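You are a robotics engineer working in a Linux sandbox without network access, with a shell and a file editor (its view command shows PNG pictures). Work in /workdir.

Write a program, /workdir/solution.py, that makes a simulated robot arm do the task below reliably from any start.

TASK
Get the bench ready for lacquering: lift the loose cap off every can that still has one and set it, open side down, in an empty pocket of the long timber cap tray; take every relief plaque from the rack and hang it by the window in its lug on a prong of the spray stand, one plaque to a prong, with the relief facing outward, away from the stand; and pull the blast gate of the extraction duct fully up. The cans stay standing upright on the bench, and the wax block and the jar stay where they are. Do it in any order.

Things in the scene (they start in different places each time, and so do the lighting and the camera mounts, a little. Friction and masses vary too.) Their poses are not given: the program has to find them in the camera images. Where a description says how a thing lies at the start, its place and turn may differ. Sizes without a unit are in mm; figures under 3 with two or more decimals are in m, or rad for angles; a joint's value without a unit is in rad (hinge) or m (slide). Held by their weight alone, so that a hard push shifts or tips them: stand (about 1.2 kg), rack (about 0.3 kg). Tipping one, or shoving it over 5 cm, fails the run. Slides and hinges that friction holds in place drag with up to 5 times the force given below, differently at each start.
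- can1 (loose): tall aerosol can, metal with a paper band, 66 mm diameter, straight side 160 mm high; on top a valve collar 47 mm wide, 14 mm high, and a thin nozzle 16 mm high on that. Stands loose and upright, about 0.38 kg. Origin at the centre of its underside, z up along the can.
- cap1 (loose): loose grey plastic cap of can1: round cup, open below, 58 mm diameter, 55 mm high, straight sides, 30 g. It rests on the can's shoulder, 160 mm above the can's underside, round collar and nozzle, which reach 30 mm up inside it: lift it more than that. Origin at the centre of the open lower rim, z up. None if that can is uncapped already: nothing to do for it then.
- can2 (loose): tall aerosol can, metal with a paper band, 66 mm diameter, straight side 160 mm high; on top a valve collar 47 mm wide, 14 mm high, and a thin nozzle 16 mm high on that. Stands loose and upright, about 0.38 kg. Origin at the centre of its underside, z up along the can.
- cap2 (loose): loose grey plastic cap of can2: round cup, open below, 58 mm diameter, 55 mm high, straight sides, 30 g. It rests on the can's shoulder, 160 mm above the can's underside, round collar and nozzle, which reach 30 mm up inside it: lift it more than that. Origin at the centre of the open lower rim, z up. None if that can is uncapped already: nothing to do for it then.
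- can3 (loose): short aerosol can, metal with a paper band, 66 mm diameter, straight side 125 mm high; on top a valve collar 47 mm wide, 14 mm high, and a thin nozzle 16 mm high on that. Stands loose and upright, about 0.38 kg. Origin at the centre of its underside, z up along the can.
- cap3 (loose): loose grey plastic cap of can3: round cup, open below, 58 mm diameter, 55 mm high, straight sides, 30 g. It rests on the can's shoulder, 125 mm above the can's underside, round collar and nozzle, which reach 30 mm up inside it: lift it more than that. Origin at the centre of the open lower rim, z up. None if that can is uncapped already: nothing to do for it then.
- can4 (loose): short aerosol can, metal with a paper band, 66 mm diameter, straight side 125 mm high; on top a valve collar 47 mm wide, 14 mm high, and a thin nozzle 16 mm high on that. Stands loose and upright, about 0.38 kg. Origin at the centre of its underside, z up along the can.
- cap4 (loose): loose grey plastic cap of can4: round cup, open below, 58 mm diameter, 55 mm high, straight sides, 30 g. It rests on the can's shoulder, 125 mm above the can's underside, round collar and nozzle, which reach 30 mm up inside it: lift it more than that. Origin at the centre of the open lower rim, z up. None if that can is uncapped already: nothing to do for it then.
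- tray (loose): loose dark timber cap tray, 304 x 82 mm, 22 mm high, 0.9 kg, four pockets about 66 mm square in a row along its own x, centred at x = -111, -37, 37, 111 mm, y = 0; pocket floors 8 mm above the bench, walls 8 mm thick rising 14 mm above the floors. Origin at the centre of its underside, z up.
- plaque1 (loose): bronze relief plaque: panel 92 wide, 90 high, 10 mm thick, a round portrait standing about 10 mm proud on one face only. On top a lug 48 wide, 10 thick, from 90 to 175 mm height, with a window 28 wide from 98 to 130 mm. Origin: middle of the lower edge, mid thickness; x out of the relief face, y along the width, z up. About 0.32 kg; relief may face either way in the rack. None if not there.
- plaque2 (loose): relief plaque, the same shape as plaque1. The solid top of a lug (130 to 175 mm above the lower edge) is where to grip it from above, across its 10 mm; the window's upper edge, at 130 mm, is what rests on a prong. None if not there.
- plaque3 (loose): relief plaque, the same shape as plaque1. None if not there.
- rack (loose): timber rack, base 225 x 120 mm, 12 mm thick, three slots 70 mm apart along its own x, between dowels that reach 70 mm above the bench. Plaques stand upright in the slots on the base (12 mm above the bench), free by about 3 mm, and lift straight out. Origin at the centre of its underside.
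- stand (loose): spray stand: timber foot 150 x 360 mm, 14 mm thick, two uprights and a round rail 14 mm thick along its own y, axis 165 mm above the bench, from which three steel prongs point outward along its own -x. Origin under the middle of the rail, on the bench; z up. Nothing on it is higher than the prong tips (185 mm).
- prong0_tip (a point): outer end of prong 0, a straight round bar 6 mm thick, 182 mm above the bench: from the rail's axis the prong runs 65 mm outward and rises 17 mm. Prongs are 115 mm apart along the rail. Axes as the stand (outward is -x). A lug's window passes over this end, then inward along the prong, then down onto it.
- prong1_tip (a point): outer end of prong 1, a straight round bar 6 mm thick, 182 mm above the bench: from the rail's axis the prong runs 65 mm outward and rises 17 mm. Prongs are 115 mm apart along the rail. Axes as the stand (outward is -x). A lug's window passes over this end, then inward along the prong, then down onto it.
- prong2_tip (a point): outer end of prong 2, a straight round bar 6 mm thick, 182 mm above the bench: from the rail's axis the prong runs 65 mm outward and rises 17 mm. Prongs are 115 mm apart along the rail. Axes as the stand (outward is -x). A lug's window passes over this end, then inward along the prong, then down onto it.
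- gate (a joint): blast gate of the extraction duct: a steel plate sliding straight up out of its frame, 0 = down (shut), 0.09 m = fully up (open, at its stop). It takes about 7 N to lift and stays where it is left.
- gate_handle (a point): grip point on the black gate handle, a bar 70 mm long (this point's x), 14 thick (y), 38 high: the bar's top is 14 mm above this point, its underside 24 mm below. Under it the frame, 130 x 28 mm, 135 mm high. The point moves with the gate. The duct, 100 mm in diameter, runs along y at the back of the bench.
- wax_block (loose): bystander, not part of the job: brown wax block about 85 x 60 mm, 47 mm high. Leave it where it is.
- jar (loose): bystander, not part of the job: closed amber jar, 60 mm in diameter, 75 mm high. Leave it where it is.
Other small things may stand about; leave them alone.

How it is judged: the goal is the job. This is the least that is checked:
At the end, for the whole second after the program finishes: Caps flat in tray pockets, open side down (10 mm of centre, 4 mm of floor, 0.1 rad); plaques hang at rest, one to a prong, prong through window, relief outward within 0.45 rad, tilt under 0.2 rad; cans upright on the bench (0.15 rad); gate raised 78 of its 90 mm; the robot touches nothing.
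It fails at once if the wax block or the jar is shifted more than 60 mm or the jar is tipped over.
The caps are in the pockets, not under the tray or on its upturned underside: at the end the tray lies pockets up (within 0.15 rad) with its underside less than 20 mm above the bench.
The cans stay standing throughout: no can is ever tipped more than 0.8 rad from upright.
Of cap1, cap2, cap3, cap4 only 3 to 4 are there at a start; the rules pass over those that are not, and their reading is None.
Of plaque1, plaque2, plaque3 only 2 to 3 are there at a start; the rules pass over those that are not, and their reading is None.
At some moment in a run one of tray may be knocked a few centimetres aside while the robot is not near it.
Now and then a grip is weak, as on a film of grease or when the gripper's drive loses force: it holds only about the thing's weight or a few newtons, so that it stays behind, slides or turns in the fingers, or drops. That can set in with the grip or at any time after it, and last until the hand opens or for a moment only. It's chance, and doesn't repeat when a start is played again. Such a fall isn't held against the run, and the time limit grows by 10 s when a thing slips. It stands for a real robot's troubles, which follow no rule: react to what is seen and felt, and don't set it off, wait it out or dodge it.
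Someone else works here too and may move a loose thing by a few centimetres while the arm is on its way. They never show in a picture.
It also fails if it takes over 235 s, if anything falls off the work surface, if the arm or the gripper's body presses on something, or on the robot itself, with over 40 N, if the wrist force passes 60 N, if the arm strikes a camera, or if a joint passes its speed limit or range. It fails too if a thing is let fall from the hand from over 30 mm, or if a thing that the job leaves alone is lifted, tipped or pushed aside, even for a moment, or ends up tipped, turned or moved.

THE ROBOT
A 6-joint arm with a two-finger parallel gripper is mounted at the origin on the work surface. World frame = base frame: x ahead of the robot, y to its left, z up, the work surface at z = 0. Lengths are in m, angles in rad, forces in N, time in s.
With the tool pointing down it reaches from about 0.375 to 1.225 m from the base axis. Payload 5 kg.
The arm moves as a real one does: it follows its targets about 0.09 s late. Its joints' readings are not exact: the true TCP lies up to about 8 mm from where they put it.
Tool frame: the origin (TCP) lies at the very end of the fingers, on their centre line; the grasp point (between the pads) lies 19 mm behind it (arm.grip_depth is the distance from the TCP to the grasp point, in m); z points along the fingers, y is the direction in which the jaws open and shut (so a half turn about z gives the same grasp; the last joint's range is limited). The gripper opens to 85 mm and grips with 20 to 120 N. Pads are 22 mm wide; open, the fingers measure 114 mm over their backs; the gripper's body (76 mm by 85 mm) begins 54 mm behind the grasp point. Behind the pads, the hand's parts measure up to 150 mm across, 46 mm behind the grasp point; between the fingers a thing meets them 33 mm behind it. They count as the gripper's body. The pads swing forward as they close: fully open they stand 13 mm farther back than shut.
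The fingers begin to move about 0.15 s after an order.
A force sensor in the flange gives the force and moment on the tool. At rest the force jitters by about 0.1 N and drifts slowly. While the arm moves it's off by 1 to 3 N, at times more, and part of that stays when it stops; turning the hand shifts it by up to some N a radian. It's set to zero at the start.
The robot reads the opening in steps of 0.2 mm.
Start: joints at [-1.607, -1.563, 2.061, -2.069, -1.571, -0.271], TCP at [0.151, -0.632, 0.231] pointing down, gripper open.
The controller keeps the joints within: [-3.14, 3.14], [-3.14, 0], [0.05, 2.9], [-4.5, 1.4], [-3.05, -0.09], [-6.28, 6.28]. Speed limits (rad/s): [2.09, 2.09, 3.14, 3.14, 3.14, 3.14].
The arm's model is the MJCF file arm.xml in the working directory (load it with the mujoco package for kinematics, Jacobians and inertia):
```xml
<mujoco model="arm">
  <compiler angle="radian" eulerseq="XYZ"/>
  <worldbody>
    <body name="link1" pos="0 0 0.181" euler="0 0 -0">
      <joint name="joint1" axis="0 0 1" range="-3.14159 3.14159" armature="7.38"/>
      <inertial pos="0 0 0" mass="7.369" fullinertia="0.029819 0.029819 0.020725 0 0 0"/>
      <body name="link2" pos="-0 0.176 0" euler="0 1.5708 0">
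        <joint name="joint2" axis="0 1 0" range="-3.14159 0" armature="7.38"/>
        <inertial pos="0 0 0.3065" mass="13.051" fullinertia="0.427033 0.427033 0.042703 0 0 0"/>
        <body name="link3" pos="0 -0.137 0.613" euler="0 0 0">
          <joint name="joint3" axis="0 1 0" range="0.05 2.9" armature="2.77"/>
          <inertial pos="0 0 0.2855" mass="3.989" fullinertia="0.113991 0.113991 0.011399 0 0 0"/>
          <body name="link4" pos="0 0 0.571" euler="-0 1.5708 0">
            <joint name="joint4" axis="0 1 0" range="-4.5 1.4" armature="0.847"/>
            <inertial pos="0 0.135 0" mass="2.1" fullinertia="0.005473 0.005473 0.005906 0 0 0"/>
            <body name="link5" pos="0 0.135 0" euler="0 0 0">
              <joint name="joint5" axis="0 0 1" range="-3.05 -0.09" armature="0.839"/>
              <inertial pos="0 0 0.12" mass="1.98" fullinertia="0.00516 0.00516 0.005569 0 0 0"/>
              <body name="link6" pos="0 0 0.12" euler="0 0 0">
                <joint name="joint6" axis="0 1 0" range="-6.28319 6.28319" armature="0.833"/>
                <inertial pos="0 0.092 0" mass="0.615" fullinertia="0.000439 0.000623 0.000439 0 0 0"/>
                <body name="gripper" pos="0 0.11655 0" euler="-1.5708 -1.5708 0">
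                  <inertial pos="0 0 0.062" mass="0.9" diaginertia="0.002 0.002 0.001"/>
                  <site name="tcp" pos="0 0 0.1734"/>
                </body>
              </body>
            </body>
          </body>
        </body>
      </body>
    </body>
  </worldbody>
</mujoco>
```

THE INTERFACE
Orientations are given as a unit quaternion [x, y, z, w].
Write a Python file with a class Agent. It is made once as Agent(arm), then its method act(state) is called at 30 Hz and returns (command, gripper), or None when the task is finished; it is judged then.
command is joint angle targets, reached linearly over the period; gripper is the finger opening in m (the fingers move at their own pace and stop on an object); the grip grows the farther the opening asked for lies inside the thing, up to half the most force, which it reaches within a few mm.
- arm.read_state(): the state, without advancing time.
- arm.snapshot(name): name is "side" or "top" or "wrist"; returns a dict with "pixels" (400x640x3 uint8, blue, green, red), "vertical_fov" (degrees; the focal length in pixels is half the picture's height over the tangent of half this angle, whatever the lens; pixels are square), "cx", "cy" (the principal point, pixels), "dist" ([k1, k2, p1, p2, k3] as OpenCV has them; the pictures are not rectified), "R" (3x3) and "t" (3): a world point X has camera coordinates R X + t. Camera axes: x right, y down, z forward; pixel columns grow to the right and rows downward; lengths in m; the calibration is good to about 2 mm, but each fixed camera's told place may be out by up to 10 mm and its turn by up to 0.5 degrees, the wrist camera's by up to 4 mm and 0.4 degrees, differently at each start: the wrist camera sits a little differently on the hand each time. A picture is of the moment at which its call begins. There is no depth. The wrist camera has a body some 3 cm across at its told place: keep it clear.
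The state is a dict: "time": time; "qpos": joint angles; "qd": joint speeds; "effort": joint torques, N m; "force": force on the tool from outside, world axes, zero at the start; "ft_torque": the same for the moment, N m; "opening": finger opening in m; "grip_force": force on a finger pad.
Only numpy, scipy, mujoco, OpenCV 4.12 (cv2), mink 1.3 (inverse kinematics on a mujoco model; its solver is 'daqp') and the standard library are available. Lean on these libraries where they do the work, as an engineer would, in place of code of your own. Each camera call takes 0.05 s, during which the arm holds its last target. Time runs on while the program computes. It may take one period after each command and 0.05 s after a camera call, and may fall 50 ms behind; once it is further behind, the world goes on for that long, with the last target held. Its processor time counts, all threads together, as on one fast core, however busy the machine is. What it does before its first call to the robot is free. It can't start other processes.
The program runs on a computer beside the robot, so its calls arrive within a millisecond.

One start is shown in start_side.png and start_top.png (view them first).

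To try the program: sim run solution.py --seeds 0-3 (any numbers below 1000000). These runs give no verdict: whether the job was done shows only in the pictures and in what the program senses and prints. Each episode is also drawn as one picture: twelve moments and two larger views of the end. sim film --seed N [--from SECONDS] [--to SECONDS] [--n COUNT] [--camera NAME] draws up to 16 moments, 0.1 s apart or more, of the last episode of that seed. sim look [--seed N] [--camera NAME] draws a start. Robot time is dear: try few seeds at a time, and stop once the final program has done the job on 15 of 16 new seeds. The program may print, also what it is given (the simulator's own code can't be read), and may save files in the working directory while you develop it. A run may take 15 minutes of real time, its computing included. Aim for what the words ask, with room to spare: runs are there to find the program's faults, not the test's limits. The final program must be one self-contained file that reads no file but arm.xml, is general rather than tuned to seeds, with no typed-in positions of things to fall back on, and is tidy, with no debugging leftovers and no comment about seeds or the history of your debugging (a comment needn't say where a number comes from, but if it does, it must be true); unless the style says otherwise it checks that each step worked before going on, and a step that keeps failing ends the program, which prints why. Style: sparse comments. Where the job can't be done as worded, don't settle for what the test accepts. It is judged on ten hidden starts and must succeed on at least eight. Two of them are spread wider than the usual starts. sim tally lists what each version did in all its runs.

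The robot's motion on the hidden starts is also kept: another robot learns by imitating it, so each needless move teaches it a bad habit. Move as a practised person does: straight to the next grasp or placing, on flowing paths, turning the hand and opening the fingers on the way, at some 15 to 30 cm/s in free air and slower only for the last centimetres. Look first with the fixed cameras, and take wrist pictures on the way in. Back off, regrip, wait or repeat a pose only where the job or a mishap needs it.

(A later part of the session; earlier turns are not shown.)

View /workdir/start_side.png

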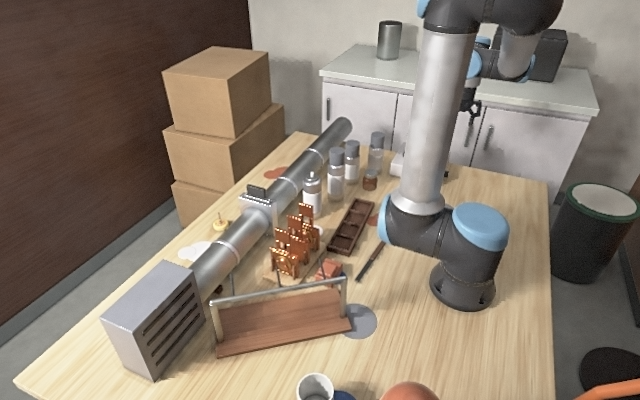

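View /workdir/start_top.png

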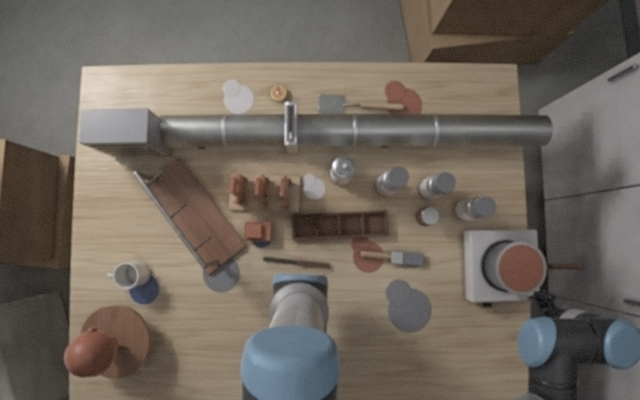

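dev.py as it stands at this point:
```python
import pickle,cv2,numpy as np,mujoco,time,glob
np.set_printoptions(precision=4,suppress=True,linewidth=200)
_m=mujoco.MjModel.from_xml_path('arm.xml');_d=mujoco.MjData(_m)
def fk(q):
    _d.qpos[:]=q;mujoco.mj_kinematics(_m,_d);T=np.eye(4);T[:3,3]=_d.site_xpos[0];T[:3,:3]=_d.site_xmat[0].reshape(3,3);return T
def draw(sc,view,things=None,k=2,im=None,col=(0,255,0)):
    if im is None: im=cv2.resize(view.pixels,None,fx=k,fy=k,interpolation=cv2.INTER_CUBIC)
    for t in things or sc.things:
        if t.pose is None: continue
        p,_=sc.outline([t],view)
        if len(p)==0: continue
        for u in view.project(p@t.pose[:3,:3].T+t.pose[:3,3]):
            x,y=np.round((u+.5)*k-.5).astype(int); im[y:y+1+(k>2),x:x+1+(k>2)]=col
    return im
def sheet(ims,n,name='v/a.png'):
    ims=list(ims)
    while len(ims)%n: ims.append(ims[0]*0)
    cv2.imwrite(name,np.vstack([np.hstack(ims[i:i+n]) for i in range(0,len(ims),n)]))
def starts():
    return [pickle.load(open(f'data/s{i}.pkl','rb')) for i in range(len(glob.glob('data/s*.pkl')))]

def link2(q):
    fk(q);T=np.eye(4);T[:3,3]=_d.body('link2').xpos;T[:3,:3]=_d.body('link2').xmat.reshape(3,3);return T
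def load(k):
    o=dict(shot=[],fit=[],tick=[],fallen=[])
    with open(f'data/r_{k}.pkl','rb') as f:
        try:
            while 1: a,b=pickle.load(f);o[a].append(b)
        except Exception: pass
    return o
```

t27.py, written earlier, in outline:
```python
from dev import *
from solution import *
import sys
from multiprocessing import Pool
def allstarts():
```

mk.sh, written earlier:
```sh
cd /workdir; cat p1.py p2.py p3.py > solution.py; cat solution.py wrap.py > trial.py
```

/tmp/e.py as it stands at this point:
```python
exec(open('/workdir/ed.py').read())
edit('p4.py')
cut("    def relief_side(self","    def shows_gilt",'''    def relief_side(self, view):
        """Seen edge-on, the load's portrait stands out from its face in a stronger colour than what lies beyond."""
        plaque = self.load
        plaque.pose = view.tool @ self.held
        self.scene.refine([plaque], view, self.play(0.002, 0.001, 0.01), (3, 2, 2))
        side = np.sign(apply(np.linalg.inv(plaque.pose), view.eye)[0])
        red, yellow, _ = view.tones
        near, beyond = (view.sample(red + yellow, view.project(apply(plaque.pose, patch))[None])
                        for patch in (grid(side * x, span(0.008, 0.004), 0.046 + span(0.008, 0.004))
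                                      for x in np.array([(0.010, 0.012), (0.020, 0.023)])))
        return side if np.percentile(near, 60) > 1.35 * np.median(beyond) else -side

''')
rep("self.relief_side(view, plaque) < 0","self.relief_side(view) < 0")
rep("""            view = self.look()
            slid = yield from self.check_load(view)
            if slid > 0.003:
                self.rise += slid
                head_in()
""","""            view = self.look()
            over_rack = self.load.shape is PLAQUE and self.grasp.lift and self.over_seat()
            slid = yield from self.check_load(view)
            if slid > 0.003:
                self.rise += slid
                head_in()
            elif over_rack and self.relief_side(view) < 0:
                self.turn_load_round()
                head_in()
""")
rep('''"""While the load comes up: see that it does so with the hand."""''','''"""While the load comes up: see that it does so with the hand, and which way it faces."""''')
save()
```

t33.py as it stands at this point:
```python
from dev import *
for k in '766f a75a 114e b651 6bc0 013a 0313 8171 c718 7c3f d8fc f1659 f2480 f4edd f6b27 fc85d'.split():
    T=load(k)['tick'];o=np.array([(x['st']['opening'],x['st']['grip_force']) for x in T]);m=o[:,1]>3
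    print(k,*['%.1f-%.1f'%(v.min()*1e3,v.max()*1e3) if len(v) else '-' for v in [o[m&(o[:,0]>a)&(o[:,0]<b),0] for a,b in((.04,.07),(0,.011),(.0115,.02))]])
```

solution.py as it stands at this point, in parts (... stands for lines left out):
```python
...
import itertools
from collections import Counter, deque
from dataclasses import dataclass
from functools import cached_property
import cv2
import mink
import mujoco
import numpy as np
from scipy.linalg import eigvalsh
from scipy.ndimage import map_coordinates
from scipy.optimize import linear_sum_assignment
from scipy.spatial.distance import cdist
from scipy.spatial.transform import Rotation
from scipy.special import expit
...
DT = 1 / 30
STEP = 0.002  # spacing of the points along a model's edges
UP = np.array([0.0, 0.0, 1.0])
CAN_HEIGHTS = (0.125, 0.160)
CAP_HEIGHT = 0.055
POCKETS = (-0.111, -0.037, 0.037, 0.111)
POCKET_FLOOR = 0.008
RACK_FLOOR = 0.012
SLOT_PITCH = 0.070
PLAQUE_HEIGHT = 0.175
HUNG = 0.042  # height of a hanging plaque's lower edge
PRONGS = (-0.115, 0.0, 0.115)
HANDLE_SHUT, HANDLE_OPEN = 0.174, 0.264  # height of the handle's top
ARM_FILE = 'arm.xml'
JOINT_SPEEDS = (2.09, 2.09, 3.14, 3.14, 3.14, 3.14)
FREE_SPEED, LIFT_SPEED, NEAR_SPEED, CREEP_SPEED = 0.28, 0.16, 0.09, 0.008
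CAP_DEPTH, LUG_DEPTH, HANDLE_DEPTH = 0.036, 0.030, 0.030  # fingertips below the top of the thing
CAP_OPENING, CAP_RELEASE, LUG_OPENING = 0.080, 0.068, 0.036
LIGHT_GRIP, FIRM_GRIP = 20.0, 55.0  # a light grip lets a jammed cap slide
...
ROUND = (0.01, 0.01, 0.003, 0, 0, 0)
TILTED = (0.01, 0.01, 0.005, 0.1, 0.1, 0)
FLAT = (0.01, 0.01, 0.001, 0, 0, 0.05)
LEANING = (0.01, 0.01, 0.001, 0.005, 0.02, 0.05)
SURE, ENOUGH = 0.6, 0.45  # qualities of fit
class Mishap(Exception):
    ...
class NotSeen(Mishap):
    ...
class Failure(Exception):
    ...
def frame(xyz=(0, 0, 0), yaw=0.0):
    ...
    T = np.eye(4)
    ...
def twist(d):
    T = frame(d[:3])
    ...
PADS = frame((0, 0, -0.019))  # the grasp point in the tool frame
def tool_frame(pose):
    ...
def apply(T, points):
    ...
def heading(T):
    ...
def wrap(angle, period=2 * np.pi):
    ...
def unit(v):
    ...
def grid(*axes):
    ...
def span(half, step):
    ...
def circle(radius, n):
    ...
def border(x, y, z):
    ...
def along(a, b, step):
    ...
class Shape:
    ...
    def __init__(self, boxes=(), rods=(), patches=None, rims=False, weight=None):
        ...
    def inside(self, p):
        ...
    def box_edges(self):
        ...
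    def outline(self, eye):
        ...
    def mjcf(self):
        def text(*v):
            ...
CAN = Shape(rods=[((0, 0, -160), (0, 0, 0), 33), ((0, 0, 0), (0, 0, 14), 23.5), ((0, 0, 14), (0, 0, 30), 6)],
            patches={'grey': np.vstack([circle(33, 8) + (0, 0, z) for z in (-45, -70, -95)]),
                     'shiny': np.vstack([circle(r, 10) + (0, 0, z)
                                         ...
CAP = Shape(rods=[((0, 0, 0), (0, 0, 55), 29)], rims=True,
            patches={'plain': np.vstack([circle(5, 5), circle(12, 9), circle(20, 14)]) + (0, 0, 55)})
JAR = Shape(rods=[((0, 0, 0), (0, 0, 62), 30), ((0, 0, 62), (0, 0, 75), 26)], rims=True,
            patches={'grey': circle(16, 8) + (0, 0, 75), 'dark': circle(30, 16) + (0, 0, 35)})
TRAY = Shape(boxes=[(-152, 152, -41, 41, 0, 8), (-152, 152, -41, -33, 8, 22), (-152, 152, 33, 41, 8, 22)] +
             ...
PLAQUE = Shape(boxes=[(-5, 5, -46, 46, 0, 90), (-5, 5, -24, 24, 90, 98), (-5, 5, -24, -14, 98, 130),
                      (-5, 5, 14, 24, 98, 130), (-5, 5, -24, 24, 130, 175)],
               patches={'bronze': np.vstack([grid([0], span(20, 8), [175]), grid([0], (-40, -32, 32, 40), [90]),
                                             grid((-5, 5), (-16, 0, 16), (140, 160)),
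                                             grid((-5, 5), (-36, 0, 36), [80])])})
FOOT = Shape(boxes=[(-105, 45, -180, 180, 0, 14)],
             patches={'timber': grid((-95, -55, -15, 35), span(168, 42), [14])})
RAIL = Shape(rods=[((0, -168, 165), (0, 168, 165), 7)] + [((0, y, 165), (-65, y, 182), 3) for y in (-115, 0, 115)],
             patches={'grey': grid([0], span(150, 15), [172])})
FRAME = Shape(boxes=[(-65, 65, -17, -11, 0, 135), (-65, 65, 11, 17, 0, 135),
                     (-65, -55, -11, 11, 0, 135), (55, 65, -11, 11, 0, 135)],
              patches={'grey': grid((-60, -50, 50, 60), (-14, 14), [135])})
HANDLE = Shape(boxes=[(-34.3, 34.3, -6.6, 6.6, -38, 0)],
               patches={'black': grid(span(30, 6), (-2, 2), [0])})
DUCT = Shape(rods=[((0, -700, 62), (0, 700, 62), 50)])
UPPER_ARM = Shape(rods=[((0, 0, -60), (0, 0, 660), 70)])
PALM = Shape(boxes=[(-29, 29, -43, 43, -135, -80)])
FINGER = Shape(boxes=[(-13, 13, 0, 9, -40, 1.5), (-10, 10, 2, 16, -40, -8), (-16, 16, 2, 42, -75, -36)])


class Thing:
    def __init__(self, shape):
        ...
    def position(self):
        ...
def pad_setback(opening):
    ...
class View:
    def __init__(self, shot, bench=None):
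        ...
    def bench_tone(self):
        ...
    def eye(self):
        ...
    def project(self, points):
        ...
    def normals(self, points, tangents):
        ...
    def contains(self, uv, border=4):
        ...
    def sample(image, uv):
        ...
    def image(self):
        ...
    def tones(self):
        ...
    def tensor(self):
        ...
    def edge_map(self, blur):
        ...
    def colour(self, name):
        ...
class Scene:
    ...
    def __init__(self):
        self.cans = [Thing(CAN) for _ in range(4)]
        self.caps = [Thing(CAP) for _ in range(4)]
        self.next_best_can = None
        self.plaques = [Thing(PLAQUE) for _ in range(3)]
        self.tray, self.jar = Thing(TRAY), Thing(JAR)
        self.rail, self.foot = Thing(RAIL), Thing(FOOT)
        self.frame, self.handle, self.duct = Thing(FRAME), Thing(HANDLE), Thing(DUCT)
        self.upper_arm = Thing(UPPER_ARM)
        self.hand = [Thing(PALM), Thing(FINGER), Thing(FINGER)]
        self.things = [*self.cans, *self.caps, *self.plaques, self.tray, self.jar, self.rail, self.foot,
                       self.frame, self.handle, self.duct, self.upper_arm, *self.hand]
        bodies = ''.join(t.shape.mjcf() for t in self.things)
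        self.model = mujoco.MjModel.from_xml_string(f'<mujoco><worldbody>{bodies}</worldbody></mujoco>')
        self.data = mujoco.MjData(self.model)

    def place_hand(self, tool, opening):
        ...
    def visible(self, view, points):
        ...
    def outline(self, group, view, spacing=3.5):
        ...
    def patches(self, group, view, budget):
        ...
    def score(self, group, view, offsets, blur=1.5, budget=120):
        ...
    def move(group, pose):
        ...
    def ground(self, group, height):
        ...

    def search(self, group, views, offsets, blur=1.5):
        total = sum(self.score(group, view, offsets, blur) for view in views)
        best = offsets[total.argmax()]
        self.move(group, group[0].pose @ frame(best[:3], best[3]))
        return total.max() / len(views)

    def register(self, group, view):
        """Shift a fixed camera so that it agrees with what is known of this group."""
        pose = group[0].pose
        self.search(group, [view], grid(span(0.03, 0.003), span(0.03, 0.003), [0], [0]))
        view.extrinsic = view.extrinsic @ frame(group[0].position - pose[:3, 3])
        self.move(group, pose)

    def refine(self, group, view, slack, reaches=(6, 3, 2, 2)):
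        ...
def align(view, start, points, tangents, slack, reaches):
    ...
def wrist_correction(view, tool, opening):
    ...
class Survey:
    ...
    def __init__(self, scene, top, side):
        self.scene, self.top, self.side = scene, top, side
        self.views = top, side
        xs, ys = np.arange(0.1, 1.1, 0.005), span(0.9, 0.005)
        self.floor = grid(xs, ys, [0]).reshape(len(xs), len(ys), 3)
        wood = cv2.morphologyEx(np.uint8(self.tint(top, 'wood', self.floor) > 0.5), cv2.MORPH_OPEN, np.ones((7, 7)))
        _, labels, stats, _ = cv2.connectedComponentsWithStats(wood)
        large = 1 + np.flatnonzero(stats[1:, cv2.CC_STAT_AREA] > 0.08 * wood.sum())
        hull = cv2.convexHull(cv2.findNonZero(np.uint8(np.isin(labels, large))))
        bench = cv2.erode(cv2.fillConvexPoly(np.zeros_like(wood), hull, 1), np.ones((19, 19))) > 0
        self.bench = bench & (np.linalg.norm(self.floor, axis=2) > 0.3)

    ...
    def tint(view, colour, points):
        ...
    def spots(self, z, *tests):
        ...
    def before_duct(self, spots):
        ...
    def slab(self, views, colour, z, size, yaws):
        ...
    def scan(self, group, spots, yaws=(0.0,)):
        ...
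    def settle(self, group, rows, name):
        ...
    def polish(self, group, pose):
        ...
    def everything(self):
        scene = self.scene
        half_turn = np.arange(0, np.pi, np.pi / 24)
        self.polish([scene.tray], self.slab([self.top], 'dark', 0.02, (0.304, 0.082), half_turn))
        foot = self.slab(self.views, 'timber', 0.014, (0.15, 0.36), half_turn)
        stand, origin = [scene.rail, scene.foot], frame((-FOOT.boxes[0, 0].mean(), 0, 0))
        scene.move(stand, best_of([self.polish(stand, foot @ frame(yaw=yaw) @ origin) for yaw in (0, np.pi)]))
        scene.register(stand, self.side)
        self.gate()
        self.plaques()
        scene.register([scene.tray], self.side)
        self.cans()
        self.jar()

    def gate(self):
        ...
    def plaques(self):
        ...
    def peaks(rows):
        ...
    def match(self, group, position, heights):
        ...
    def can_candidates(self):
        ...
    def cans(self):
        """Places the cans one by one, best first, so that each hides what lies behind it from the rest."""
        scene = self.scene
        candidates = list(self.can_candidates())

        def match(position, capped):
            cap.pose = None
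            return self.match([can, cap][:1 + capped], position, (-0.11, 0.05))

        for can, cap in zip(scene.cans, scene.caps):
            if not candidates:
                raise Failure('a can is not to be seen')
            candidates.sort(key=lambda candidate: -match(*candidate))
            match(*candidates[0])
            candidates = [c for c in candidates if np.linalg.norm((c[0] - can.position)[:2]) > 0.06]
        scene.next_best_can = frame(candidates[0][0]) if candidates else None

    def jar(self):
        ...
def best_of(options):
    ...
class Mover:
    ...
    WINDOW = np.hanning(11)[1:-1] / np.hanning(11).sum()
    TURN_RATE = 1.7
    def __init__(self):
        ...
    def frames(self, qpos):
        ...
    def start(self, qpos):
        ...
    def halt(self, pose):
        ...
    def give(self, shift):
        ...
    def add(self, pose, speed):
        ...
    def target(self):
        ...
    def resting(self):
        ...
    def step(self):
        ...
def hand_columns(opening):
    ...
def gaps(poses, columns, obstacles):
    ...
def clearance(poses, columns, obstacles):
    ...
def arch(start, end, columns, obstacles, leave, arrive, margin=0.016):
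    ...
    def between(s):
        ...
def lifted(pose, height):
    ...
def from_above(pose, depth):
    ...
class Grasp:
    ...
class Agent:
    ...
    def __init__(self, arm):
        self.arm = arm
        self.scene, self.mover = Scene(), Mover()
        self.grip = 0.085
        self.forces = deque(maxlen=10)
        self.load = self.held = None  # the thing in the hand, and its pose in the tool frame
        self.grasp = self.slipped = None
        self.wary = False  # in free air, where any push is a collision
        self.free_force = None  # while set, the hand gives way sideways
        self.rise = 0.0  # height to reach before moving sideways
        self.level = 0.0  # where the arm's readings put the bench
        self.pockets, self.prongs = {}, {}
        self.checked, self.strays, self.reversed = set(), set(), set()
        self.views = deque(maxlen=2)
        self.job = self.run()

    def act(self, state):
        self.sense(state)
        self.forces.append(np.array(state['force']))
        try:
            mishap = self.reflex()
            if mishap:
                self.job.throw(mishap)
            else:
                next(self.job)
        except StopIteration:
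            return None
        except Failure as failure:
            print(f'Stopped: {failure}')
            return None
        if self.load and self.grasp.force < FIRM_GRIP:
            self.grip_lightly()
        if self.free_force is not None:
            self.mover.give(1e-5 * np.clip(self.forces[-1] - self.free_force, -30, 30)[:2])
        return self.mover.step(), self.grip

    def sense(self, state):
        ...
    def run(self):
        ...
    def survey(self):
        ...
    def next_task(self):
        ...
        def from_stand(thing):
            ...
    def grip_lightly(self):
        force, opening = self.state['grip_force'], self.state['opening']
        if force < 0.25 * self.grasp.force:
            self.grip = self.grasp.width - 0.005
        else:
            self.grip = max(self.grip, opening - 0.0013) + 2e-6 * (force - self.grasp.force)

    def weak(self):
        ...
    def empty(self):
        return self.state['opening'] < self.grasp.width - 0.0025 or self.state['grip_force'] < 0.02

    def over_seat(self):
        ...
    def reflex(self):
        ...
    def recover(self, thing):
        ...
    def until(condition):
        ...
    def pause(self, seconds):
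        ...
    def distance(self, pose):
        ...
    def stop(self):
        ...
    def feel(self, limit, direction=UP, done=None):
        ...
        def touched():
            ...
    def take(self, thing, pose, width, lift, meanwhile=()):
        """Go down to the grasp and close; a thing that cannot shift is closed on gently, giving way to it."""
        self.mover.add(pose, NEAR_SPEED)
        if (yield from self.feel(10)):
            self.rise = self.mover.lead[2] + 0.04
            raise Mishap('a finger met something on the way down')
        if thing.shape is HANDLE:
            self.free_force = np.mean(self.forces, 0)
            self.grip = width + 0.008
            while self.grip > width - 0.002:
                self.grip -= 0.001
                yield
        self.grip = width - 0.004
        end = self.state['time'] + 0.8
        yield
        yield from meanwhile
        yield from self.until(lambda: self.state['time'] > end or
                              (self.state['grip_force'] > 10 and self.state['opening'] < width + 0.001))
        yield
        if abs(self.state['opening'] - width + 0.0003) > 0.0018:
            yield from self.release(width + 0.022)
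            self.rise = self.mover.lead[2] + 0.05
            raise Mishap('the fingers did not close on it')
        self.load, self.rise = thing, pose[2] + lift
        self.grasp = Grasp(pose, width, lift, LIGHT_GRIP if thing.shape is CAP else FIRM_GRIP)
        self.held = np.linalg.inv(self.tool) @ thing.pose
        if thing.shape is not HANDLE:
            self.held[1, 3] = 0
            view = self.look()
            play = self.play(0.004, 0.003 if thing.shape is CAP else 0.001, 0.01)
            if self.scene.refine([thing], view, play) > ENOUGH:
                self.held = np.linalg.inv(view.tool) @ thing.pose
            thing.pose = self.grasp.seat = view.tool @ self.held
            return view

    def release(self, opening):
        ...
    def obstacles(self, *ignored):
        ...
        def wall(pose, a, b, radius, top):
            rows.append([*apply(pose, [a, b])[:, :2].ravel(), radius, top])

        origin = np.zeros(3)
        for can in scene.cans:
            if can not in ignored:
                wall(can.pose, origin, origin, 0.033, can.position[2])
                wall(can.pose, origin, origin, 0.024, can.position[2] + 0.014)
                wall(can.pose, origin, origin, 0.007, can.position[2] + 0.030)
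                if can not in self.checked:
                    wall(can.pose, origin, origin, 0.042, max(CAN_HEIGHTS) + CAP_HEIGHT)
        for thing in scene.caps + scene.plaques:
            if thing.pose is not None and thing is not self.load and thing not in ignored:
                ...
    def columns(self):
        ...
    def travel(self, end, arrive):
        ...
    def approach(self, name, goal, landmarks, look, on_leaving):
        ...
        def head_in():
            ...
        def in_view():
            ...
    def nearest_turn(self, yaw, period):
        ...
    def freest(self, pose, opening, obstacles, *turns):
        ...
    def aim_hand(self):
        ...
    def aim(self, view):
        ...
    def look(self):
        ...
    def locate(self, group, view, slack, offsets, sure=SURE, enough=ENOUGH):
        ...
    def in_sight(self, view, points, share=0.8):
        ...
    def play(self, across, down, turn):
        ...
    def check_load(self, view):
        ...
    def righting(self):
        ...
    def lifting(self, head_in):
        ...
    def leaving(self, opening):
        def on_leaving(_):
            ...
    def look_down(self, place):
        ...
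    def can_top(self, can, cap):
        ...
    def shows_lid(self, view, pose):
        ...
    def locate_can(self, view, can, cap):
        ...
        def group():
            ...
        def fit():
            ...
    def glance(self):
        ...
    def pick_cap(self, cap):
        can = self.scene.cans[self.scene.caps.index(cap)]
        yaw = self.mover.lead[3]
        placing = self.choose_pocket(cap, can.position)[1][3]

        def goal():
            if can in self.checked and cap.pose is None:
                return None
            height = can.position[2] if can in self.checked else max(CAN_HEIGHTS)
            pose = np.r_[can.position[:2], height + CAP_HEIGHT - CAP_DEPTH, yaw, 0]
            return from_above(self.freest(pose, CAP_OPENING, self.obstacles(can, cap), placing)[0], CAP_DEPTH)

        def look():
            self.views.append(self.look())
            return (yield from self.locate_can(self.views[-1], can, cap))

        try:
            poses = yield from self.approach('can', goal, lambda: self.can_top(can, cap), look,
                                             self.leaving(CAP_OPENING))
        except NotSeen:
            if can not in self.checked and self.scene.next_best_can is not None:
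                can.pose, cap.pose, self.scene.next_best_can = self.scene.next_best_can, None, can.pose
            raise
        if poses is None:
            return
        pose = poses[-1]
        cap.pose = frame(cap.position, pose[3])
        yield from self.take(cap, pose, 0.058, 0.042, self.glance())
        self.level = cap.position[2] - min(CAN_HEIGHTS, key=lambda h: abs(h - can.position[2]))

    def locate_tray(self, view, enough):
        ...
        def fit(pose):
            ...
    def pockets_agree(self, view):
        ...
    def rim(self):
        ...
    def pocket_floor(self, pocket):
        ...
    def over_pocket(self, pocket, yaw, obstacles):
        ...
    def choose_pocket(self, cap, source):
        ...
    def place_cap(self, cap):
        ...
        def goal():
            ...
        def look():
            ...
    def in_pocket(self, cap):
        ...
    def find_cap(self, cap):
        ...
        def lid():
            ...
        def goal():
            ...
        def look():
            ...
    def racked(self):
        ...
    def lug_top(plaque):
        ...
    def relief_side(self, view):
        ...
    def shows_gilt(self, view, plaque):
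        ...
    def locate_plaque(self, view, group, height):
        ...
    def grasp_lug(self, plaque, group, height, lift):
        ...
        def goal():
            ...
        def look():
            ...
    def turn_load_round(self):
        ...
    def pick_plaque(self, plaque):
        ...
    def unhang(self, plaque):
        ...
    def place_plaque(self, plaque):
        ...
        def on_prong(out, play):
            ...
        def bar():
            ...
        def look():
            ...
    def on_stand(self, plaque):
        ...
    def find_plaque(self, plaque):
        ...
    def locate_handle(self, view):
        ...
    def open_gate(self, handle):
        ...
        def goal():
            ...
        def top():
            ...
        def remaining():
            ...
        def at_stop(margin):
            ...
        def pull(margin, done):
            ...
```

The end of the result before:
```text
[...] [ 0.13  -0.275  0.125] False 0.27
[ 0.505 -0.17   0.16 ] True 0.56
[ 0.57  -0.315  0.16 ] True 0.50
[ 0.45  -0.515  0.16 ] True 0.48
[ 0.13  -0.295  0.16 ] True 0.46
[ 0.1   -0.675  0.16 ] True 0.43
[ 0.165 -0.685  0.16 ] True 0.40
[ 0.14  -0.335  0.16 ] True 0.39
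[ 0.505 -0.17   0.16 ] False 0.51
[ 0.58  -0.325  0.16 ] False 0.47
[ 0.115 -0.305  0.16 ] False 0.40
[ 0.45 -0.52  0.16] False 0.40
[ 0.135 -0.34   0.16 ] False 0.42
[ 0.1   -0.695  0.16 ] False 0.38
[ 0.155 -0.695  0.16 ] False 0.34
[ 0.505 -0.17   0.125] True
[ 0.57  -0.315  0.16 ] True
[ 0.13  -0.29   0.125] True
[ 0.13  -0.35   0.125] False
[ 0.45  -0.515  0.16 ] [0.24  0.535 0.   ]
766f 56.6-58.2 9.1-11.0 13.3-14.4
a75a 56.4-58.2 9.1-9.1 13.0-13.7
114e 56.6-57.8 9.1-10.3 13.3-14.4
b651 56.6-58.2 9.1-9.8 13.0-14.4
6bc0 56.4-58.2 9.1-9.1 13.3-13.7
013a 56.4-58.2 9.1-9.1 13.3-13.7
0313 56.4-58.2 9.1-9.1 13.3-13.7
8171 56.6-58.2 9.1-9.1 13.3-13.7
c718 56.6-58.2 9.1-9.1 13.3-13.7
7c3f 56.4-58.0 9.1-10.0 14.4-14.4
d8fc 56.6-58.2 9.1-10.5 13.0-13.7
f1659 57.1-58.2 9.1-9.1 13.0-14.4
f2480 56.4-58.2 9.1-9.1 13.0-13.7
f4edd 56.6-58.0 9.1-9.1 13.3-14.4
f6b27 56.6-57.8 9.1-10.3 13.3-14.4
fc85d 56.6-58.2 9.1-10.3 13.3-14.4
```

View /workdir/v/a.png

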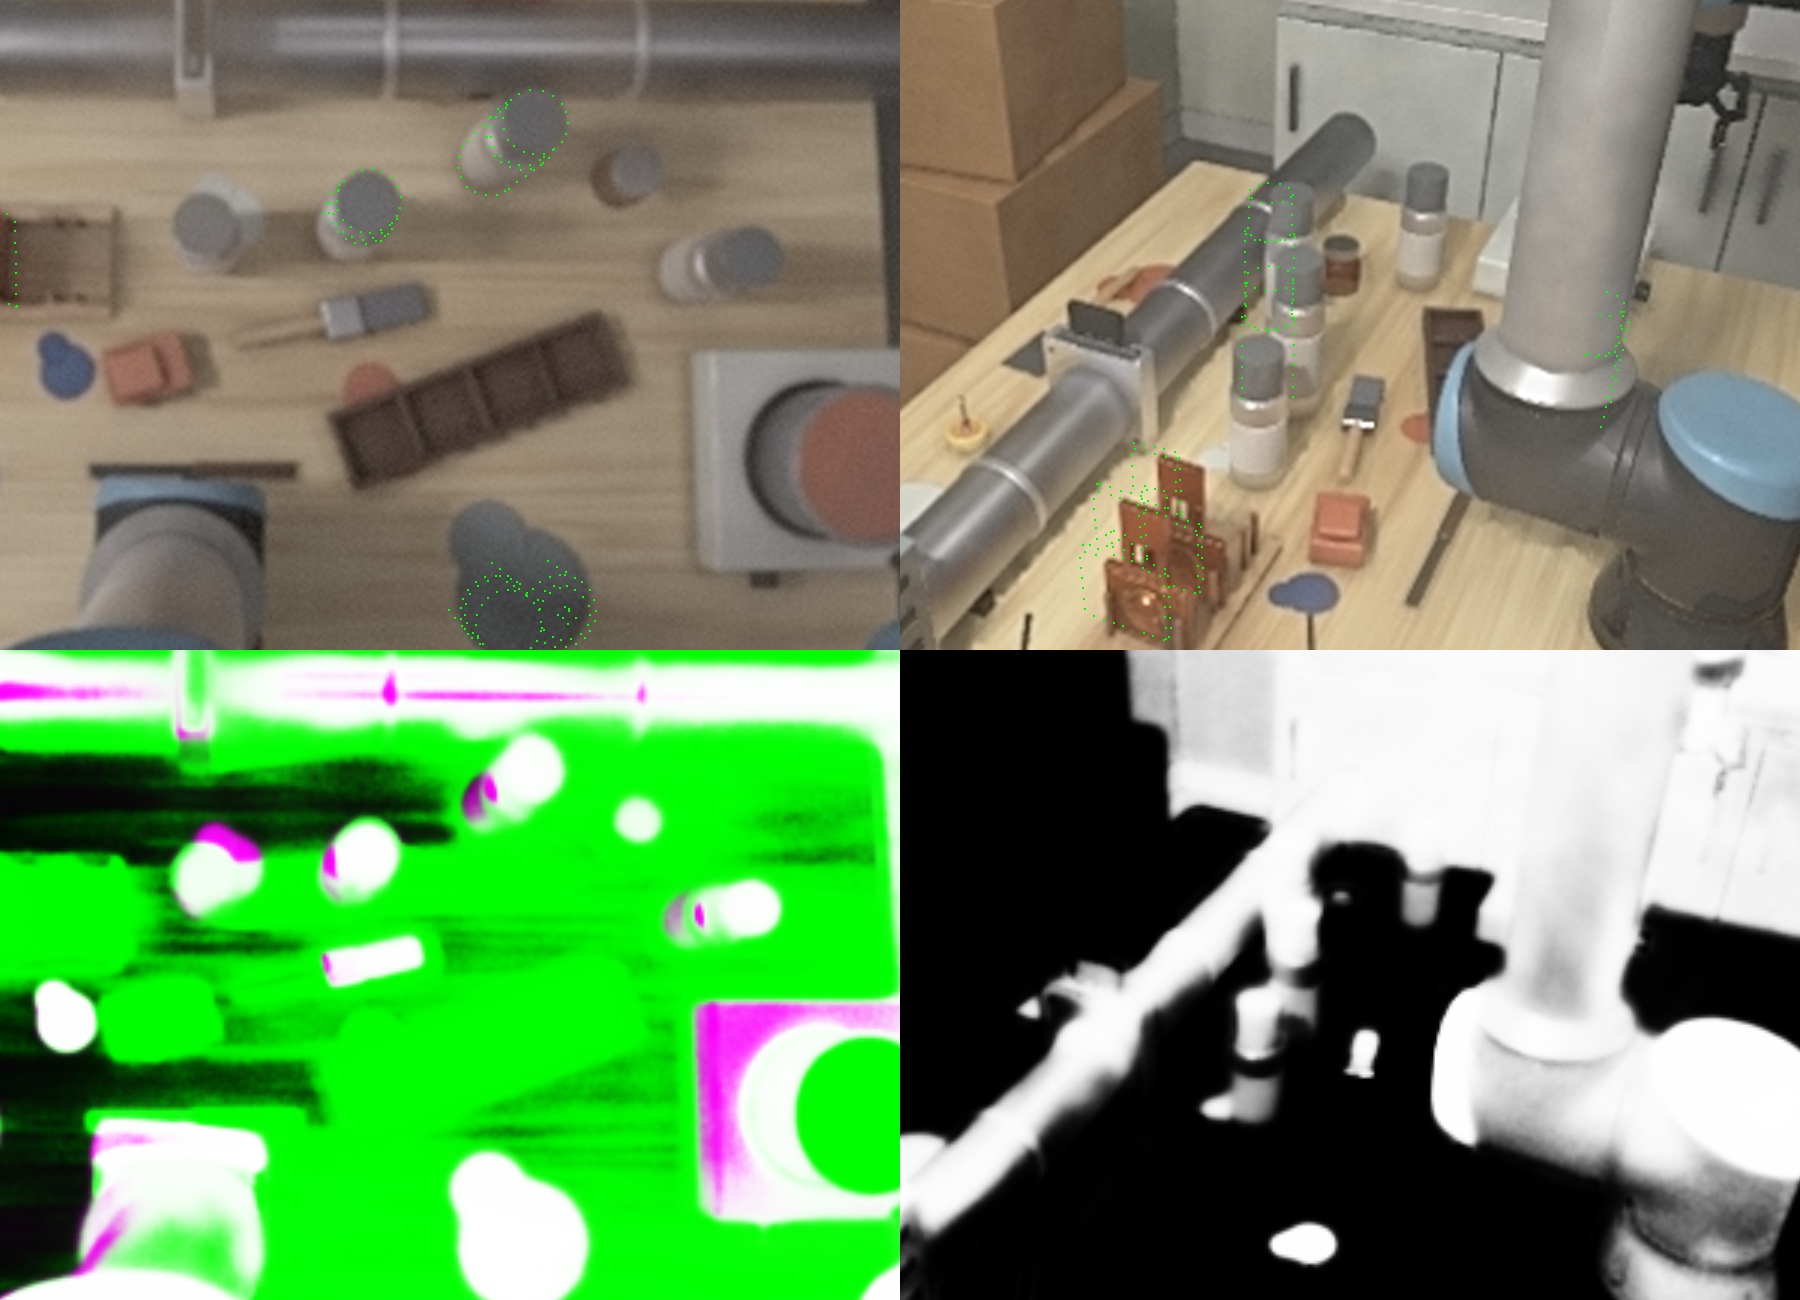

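```bash
cd /workdir && cat > /tmp/e.py <<'EOF'
exec(open('/workdir/ed.py').read())
edit('p1.py')
rep("UPPER_ARM = Shape(rods=[((0, 0, -60), (0, 0, 660), 70)])","UPPER_ARM = Shape(rods=[((0, 0, -60), (0, 0, 660), 70), ((0, -250, 0), (0, 90, 0), 85)])")
rep("self.next_best_can = None","self.runners_up = []  # other places where a can may stand, likeliest first")
rep("def register(self, group, view):","def register(self, group, view, reach=0.03):")
rep("grid(span(0.03, 0.003), span(0.03, 0.003), [0], [0]))","grid(span(reach, 0.003), span(reach, 0.003), [0], [0]))")
save()
edit('p2.py')
rep("axis=2) > 0.3)","axis=2) > 0.35)")
rep("""        scene.register([scene.tray], self.side)
""","""        scene.register([scene.tray, *(p for p in scene.plaques if p.pose is not None)], self.side, 0.015)
""")
rep("""        scene.next_best_can = frame(candidates[0][0]) if candidates else None
""","""        while candidates:
            scene.runners_up.append(frame(candidates[0][0]))
            candidates = [c for c in candidates if np.linalg.norm((c[0] - candidates[0][0])[:2]) > 0.06]
""")
save()
edit('p4.py')
rep("""            if can not in self.checked and self.scene.next_best_can is not None:
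                can.pose, cap.pose, self.scene.next_best_can = self.scene.next_best_can, None, can.pose
""","""            if can not in self.checked:
                self.scene.runners_up.append(can.pose)
                can.pose, cap.pose = self.scene.runners_up.pop(0), None
""")
rep("""        self.forces = deque(maxlen=10)
""","""        self.forces, self.squeezes = deque(maxlen=10), deque(maxlen=8)
""")
rep("""        self.forces.append(np.array(state['force']))
""","""        self.forces.append(np.array(state['force']))
        self.squeezes.append(state['grip_force'])
""")
rep("self.grip = self.grasp.width - 0.005","self.grip = self.grasp.width - 0.007")
rep("""        return self.state['opening'] < self.grasp.width - 0.0025 or self.state['grip_force'] < 0.02
""","""        return self.state['opening'] < self.grasp.width - 0.004 or max(self.squeezes) < 0.02
""")
rep("""        self.grip = width - 0.004
""","""        self.grip = width - 0.006
""")
rep("""        if abs(self.state['opening'] - width + 0.0003) > 0.0018:
""","""        if not -0.003 < self.state['opening'] - width < 0.0015:
""")
save()
EOF
cp solution.py old.py; python /tmp/e.py && sh mk.sh; cat > t34.py <<'EOF'
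import sys,importlib
from dev import *
from t27 import allstarts
from multiprocessing import Pool
import old,solution
def one(a):
    k,d=a;out=[]
    for M in (old,solution):
        sc=M.Scene();sc.upper_arm.pose=link2(d['st']['qpos']);top,side=M.View(d['top']),M.View(d['side']);S=M.Survey(sc,top,side)
        sh=[];r=sc.register
        def reg(g,v,*a):
            e=v.eye;r(g,v,*a);sh.append((v.eye-e)[:2]*1000)
        sc.register=reg;S.everything()
        sc_=[]
        for c,p in zip(sc.cans,sc.caps): sc_.append(S.match([c,p][:1+(p.pose is not None)],c.position.copy(),(-.11,.05)))
        ru=sc.runners_up[0] if M is solution and sc.runners_up else getattr(sc,'next_best_can',None)
        g=0
        P=np.array([c.position for c in sc.cans]);n=sum(p.pose is not None for p in sc.caps)
        if ru is not None:
            x=M.Thing(M.CAN);best=0;c,p=sc.cans[3],sc.caps[3];p.pose=None;g=max(S.match([c],ru[:3,3],(-.11,.05)),S.match([c,p],ru[:3,3],(-.11,.05)))
        out.append((sh,P,min(sc_),g,n,sc.jar.position if sc.jar.pose is not None else np.zeros(3)))
    a,b=out
    return '%s reg1 %s old %s new %s | min %.2f/%.2f -> %.2f/%.2f caps %d/%d dcan %.0f djar %.0f'%(k,b[0][0].round(),a[0][1].round(),b[0][1].round(),a[2],a[3],b[2],b[3],a[4],b[4],1000*M.cdist(a[1][:,:2],b[1][:,:2]).min(0).max(),1000*np.linalg.norm(a[5]-b[5]))
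if __name__=='__main__':
    D=allstarts()
    for k in '766f a75a 114e b651 6bc0 013a 0313 8171 c718'.split():
        o=load(k);D.append((k,dict(top=o['shot'][0]['shot'],side=o['shot'][1]['shot'],st=o['shot'][0]['st'])))
    for t in Pool(6).map(one,D): print(t)
EOF
python t34.py
```

```text
s0 reg1 [16. -7.] old [  4. -21.] new [-0. -7.] | min 0.71/0.53 -> 0.68/0.54 caps 3/3 dcan 0 djar 5
s1 reg1 [ -7. -13.] old [ 6. -9.] new [ 6. -6.] | min 0.65/0.47 -> 0.65/0.47 caps 3/3 dcan 5 djar 0
s2 reg1 [-1. -4.] old [ 0. -3.] new [ 0. -3.] | min 0.77/0.48 -> 0.77/0.48 caps 4/4 dcan 0 djar 0
s3 reg1 [-3.  8.] old [-4. -6.] new [ 8. -7.] | min 0.73/0.45 -> 0.72/0.44 caps 3/3 dcan 10 djar 5
s4 reg1 [ 4. -5.] old [ -2. -15.] new [ 1. -7.] | min 0.70/0.46 -> 0.68/0.48 caps 4/4 dcan 7 djar 5
s5 reg1 [ 6. -7.] old [-8. -4.] new [-4. -5.] | min 0.70/0.46 -> 0.71/0.47 caps 3/3 dcan 0 djar 5
s6 reg1 [-9. -8.] old [ 6. -6.] new [ 6. -6.] | min 0.60/0.49 -> 0.60/0.49 caps 3/3 dcan 0 djar 0
s7 reg1 [ -7. -13.] old [ 6. -3.] new [ 3. -3.] | min 0.66/0.52 -> 0.66/0.51 caps 4/4 dcan 14 djar 0
s8 reg1 [3. 6.] old [ 3. -6.] new [ 6. -3.] | min 0.76/0.44 -> 0.76/0.44 caps 4/4 dcan 5 djar 0
s9 reg1 [ -2. -17.] old [15. -7.] new [12. -9.] | min 0.61/0.45 -> 0.62/0.46 caps 4/4 dcan 11 djar 0
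s10 reg1 [ 17. -18.] old [ -4. -18.] new [  8. -20.] | min 0.60/0.45 -> 0.58/0.47 caps 3/3 dcan 7 djar 5
s11 reg1 [-17.   3.] old [-6. -3.] new [-6. -0.] | min 0.61/0.42 -> 0.61/0.42 caps 4/4 dcan 7 djar 0
048d reg1 [-1. 23.] old [ 6. -3.] new [ 6. -3.] | min 0.68/0.48 -> 0.68/0.48 caps 3/3 dcan 0 djar 0
0583 reg1 [-2. -2.] old [-9. -4.] new [ 3. -3.] | min 0.69/0.48 -> 0.69/0.50 caps 3/3 dcan 5 djar 7
08ba reg1 [-0.  7.] old [ 6. -3.] new [ 6. -6.] | min 0.76/0.54 -> 0.75/0.52 caps 3/3 dcan 5 djar 0
0a4b reg1 [ 8. 14.] old [-0. -6.] new [-0. -6.] | min 0.72/0.54 -> 0.72/0.54 caps 4/4 dcan 0 djar 0
10db reg1 [-4.  5.] old [ 0. -9.] new [ 0. -6.] | min 0.62/0.56 -> 0.63/0.55 caps 3/3 dcan 11 djar 0
17f9 reg1 [5. 3.] old [-5. -4.] new [-5. -4.] | min 0.72/0.55 -> 0.72/0.55 caps 4/4 dcan 0 djar 0
2386 reg1 [ 5. 16.] old [-15.   0.] new [ 3. -3.] | min 0.70/0.45 -> 0.73/0.46 caps 4/4 dcan 5 djar 7
2a70 reg1 [  3. -19.] old [-1. -9.] new [ 0. -7.] | min 0.82/0.63 -> 0.81/0.62 caps 4/4 dcan 5 djar 0
2b90 reg1 [ 1. -9.] old [  1. -13.] new [  3. -10.] | min 0.69/0.60 -> 0.70/0.61 caps 4/4 dcan 5 djar 0
3ae0 reg1 [ 1. -9.] old [-16.   5.] new [-3. -1.] | min 0.72/0.49 -> 0.74/0.55 caps 3/3 dcan 5 djar 7
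458c reg1 [ 5. 14.] old [  6. -12.] new [ 6. -9.] | min 0.68/0.47 -> 0.68/0.46 caps 4/4 dcan 0 djar 0
5918 reg1 [1. 4.] old [  5. -14.] new [ 2. -6.] | min 0.63/0.52 -> 0.61/0.52 caps 3/3 dcan 0 djar 0
61e7 reg1 [-2.  3.] old [-3. -6.] new [-6.  0.] | min 0.69/0.61 -> 0.69/0.60 caps 4/4 dcan 7 djar 0
6911 reg1 [ -6. -18.] old [0. 3.] new [0. 3.] | min 0.62/0.59 -> 0.62/0.42 caps 3/3 dcan 0 djar 0
6c53 reg1 [ -8. -16.] old [ 13. -20.] new [ 10. -11.] | min 0.71/0.51 -> 0.71/0.50 caps 3/3 dcan 5 djar 0
6f1e reg1 [-16. -21.] old [ 0. -6.] new [-0.  0.] | min 0.63/0.46 -> 0.63/0.45 caps 4/4 dcan 0 djar 0
73f6 reg1 [ -3. -21.] old [ 3. -6.] new [ 3. -6.] | min 0.77/0.43 -> 0.77/0.43 caps 4/4 dcan 0 djar 0
7f5a reg1 [-0. -7.] old [-0.  3.] new [-0.  3.] | min 0.76/0.48 -> 0.76/0.48 caps 3/3 dcan 0 djar 0
8165 reg1 [  1. -17.] old [  4. -10.] new [ 11. -18.] | min 0.72/0.45 -> 0.72/0.48 caps 3/3 dcan 7 djar 0
842b reg1 [-1. 11.] old [-6. -9.] new [-6. -6.] | min 0.63/0.43 -> 0.65/0.42 caps 3/3 dcan 14 djar 0
877b reg1 [  7. -10.] old [  8. -16.] new [ 3. -9.] | min 0.64/0.46 -> 0.65/0.47 caps 3/3 dcan 7 djar 0
8afc reg1 [  3. -20.] old [-2. -6.] new [-2. -2.] | min 0.72/0.70 -> 0.73/0.71 caps 3/4 dcan 87 djar 0
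9a37 reg1 [-0. -7.] old [ 3. -1.] new [ 3. -1.] | min 0.71/0.64 -> 0.71/0.64 caps 4/4 dcan 0 djar 0
9fd4 reg1 [-10.  15.] old [-35.   9.] new [ 4. -2.] | min 0.49/0.48 -> 0.64/0.36 caps 3/4 dcan 239 djar 1039
a50a reg1 [9. 3.] old [0. 0.] new [0. 0.] | min 0.64/0.51 -> 0.64/0.51 caps 4/4 dcan 0 djar 0
be5e reg1 [ 3. -8.] old [  7. -15.] new [ 6. -9.] | min 0.72/0.58 -> 0.73/0.61 caps 4/4 dcan 5 djar 5
beba reg1 [-2.  2.] old [ 9. -2.] new [ 8. -5.] | min 0.63/0.47 -> 0.63/0.47 caps 4/4 dcan 5 djar 0
c447 reg1 [-2.  3.] old [ 2. -3.] new [ 2. -3.] | min 0.69/0.49 -> 0.69/0.49 caps 3/3 dcan 0 djar 0
c971 reg1 [17. 12.] old [-13.  -3.] new [ 6. -7.] | min 0.66/0.45 -> 0.67/0.46 caps 4/4 dcan 10 djar 5
d055 reg1 [-22.  13.] old [-6.  3.] new [-6.  6.] | min 0.58/0.39 -> 0.65/0.40 caps 4/4 dcan 16 djar 0
d77b reg1 [14. 12.] old [ 6. -1.] new [ 3. -0.] | min 0.67/0.55 -> 0.69/0.55 caps 4/4 dcan 14 djar 0
d82d reg1 [-11. -17.] old [10. -7.] new [ 4. -5.] | min 0.75/0.54 -> 0.74/0.58 caps 3/3 dcan 7 djar 0
d9ad reg1 [-10.  -8.] old [ 9. -4.] new [ 6. -4.] | min 0.66/0.57 -> 0.66/0.55 caps 3/3 dcan 5 djar 656
da2d reg1 [-6. -8.] old [-6. -2.] new [-6.  1.] | min 0.68/0.37 -> 0.68/0.38 caps 3/3 dcan 5 djar 5
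dc7e reg1 [-9.  6.] old [0. 6.] new [ 3. -0.] | min 0.63/0.58 -> 0.63/0.56 caps 3/3 dcan 0 djar 0
dcd0 reg1 [ 1. -7.] old [  1. -11.] new [ 3. -9.] | min 0.71/0.45 -> 0.71/0.45 caps 4/4 dcan 5 djar 5
faa3 reg1 [ 29. -14.] old [ -2. -15.] new [  3. -12.] | min 0.65/0.50 -> 0.66/0.50 caps 3/3 dcan 7 djar 5
fa584 reg1 [-2. -4.] old [-6.  6.] new [-6.  3.] | min 0.66/0.57 -> 0.66/0.57 caps 4/4 dcan 5 djar 0
eb11b reg1 [13.  0.] old [ 3. -0.] new [ 3. -0.] | min 0.62/0.50 -> 0.62/0.50 caps 4/4 dcan 0 djar 0
f2480 reg1 [-8.  3.] old [0. 0.] new [0. 0.] | min 0.69/0.46 -> 0.69/0.46 caps 4/4 dcan 0 djar 0
e0811 reg1 [ 8. -3.] old [-1. -8.] new [ 2. -7.] | min 0.71/0.47 -> 0.71/0.46 caps 3/3 dcan 7 djar 11
f7c3f reg1 [-12.  -3.] old [-5. -4.] new [ 1. -3.] | min 0.71/0.39 -> 0.69/0.42 caps 4/4 dcan 11 djar 0
fd8fc reg1 [-9. 12.] old [-2. -6.] new [ 2. -4.] | min 0.64/0.51 -> 0.64/0.50 caps 4/4 dcan 7 djar 500
766f reg1 [  9. -13.] old [-1. -9.] new [-1. -6.] | min 0.70/0.46 -> 0.69/0.47 caps 3/3 dcan 5 djar 0
a75a reg1 [-4.  2.] old [ 0. -7.] new [ 3. -5.] | min 0.69/0.61 -> 0.68/0.61 caps 4/4 dcan 0 djar 0
114e reg1 [-10.  -6.] old [-2. -6.] new [ 2. -4.] | min 0.65/0.52 -> 0.66/0.53 caps 4/4 dcan 7 djar 5
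b651 reg1 [20.  6.] old [  5. -17.] new [  7. -13.] | min 0.65/0.49 -> 0.64/0.49 caps 4/4 dcan 5 djar 0
6bc0 reg1 [ 2. -5.] old [ 6. -6.] new [ 3. -3.] | min 0.72/0.54 -> 0.70/0.44 caps 3/3 dcan 5 djar 0
013a reg1 [  7. -17.] old [-3.  0.] new [-3.  3.] | min 0.69/0.60 -> 0.69/0.60 caps 4/4 dcan 0 djar 0
0313 reg1 [-10.  12.] old [ 0. -6.] new [-3. -0.] | min 0.74/0.58 -> 0.73/0.57 caps 4/4 dcan 5 djar 0
8171 reg1 [-2. -8.] old [0. 0.] new [ 0. -3.] | min 0.66/0.45 -> 0.66/0.45 caps 3/3 dcan 5 djar 0
c718 reg1 [-19.  -8.] old [3. 3.] new [3. 0.] | min 0.73/0.48 -> 0.72/0.48 caps 4/4 dcan 0 djar 0
```

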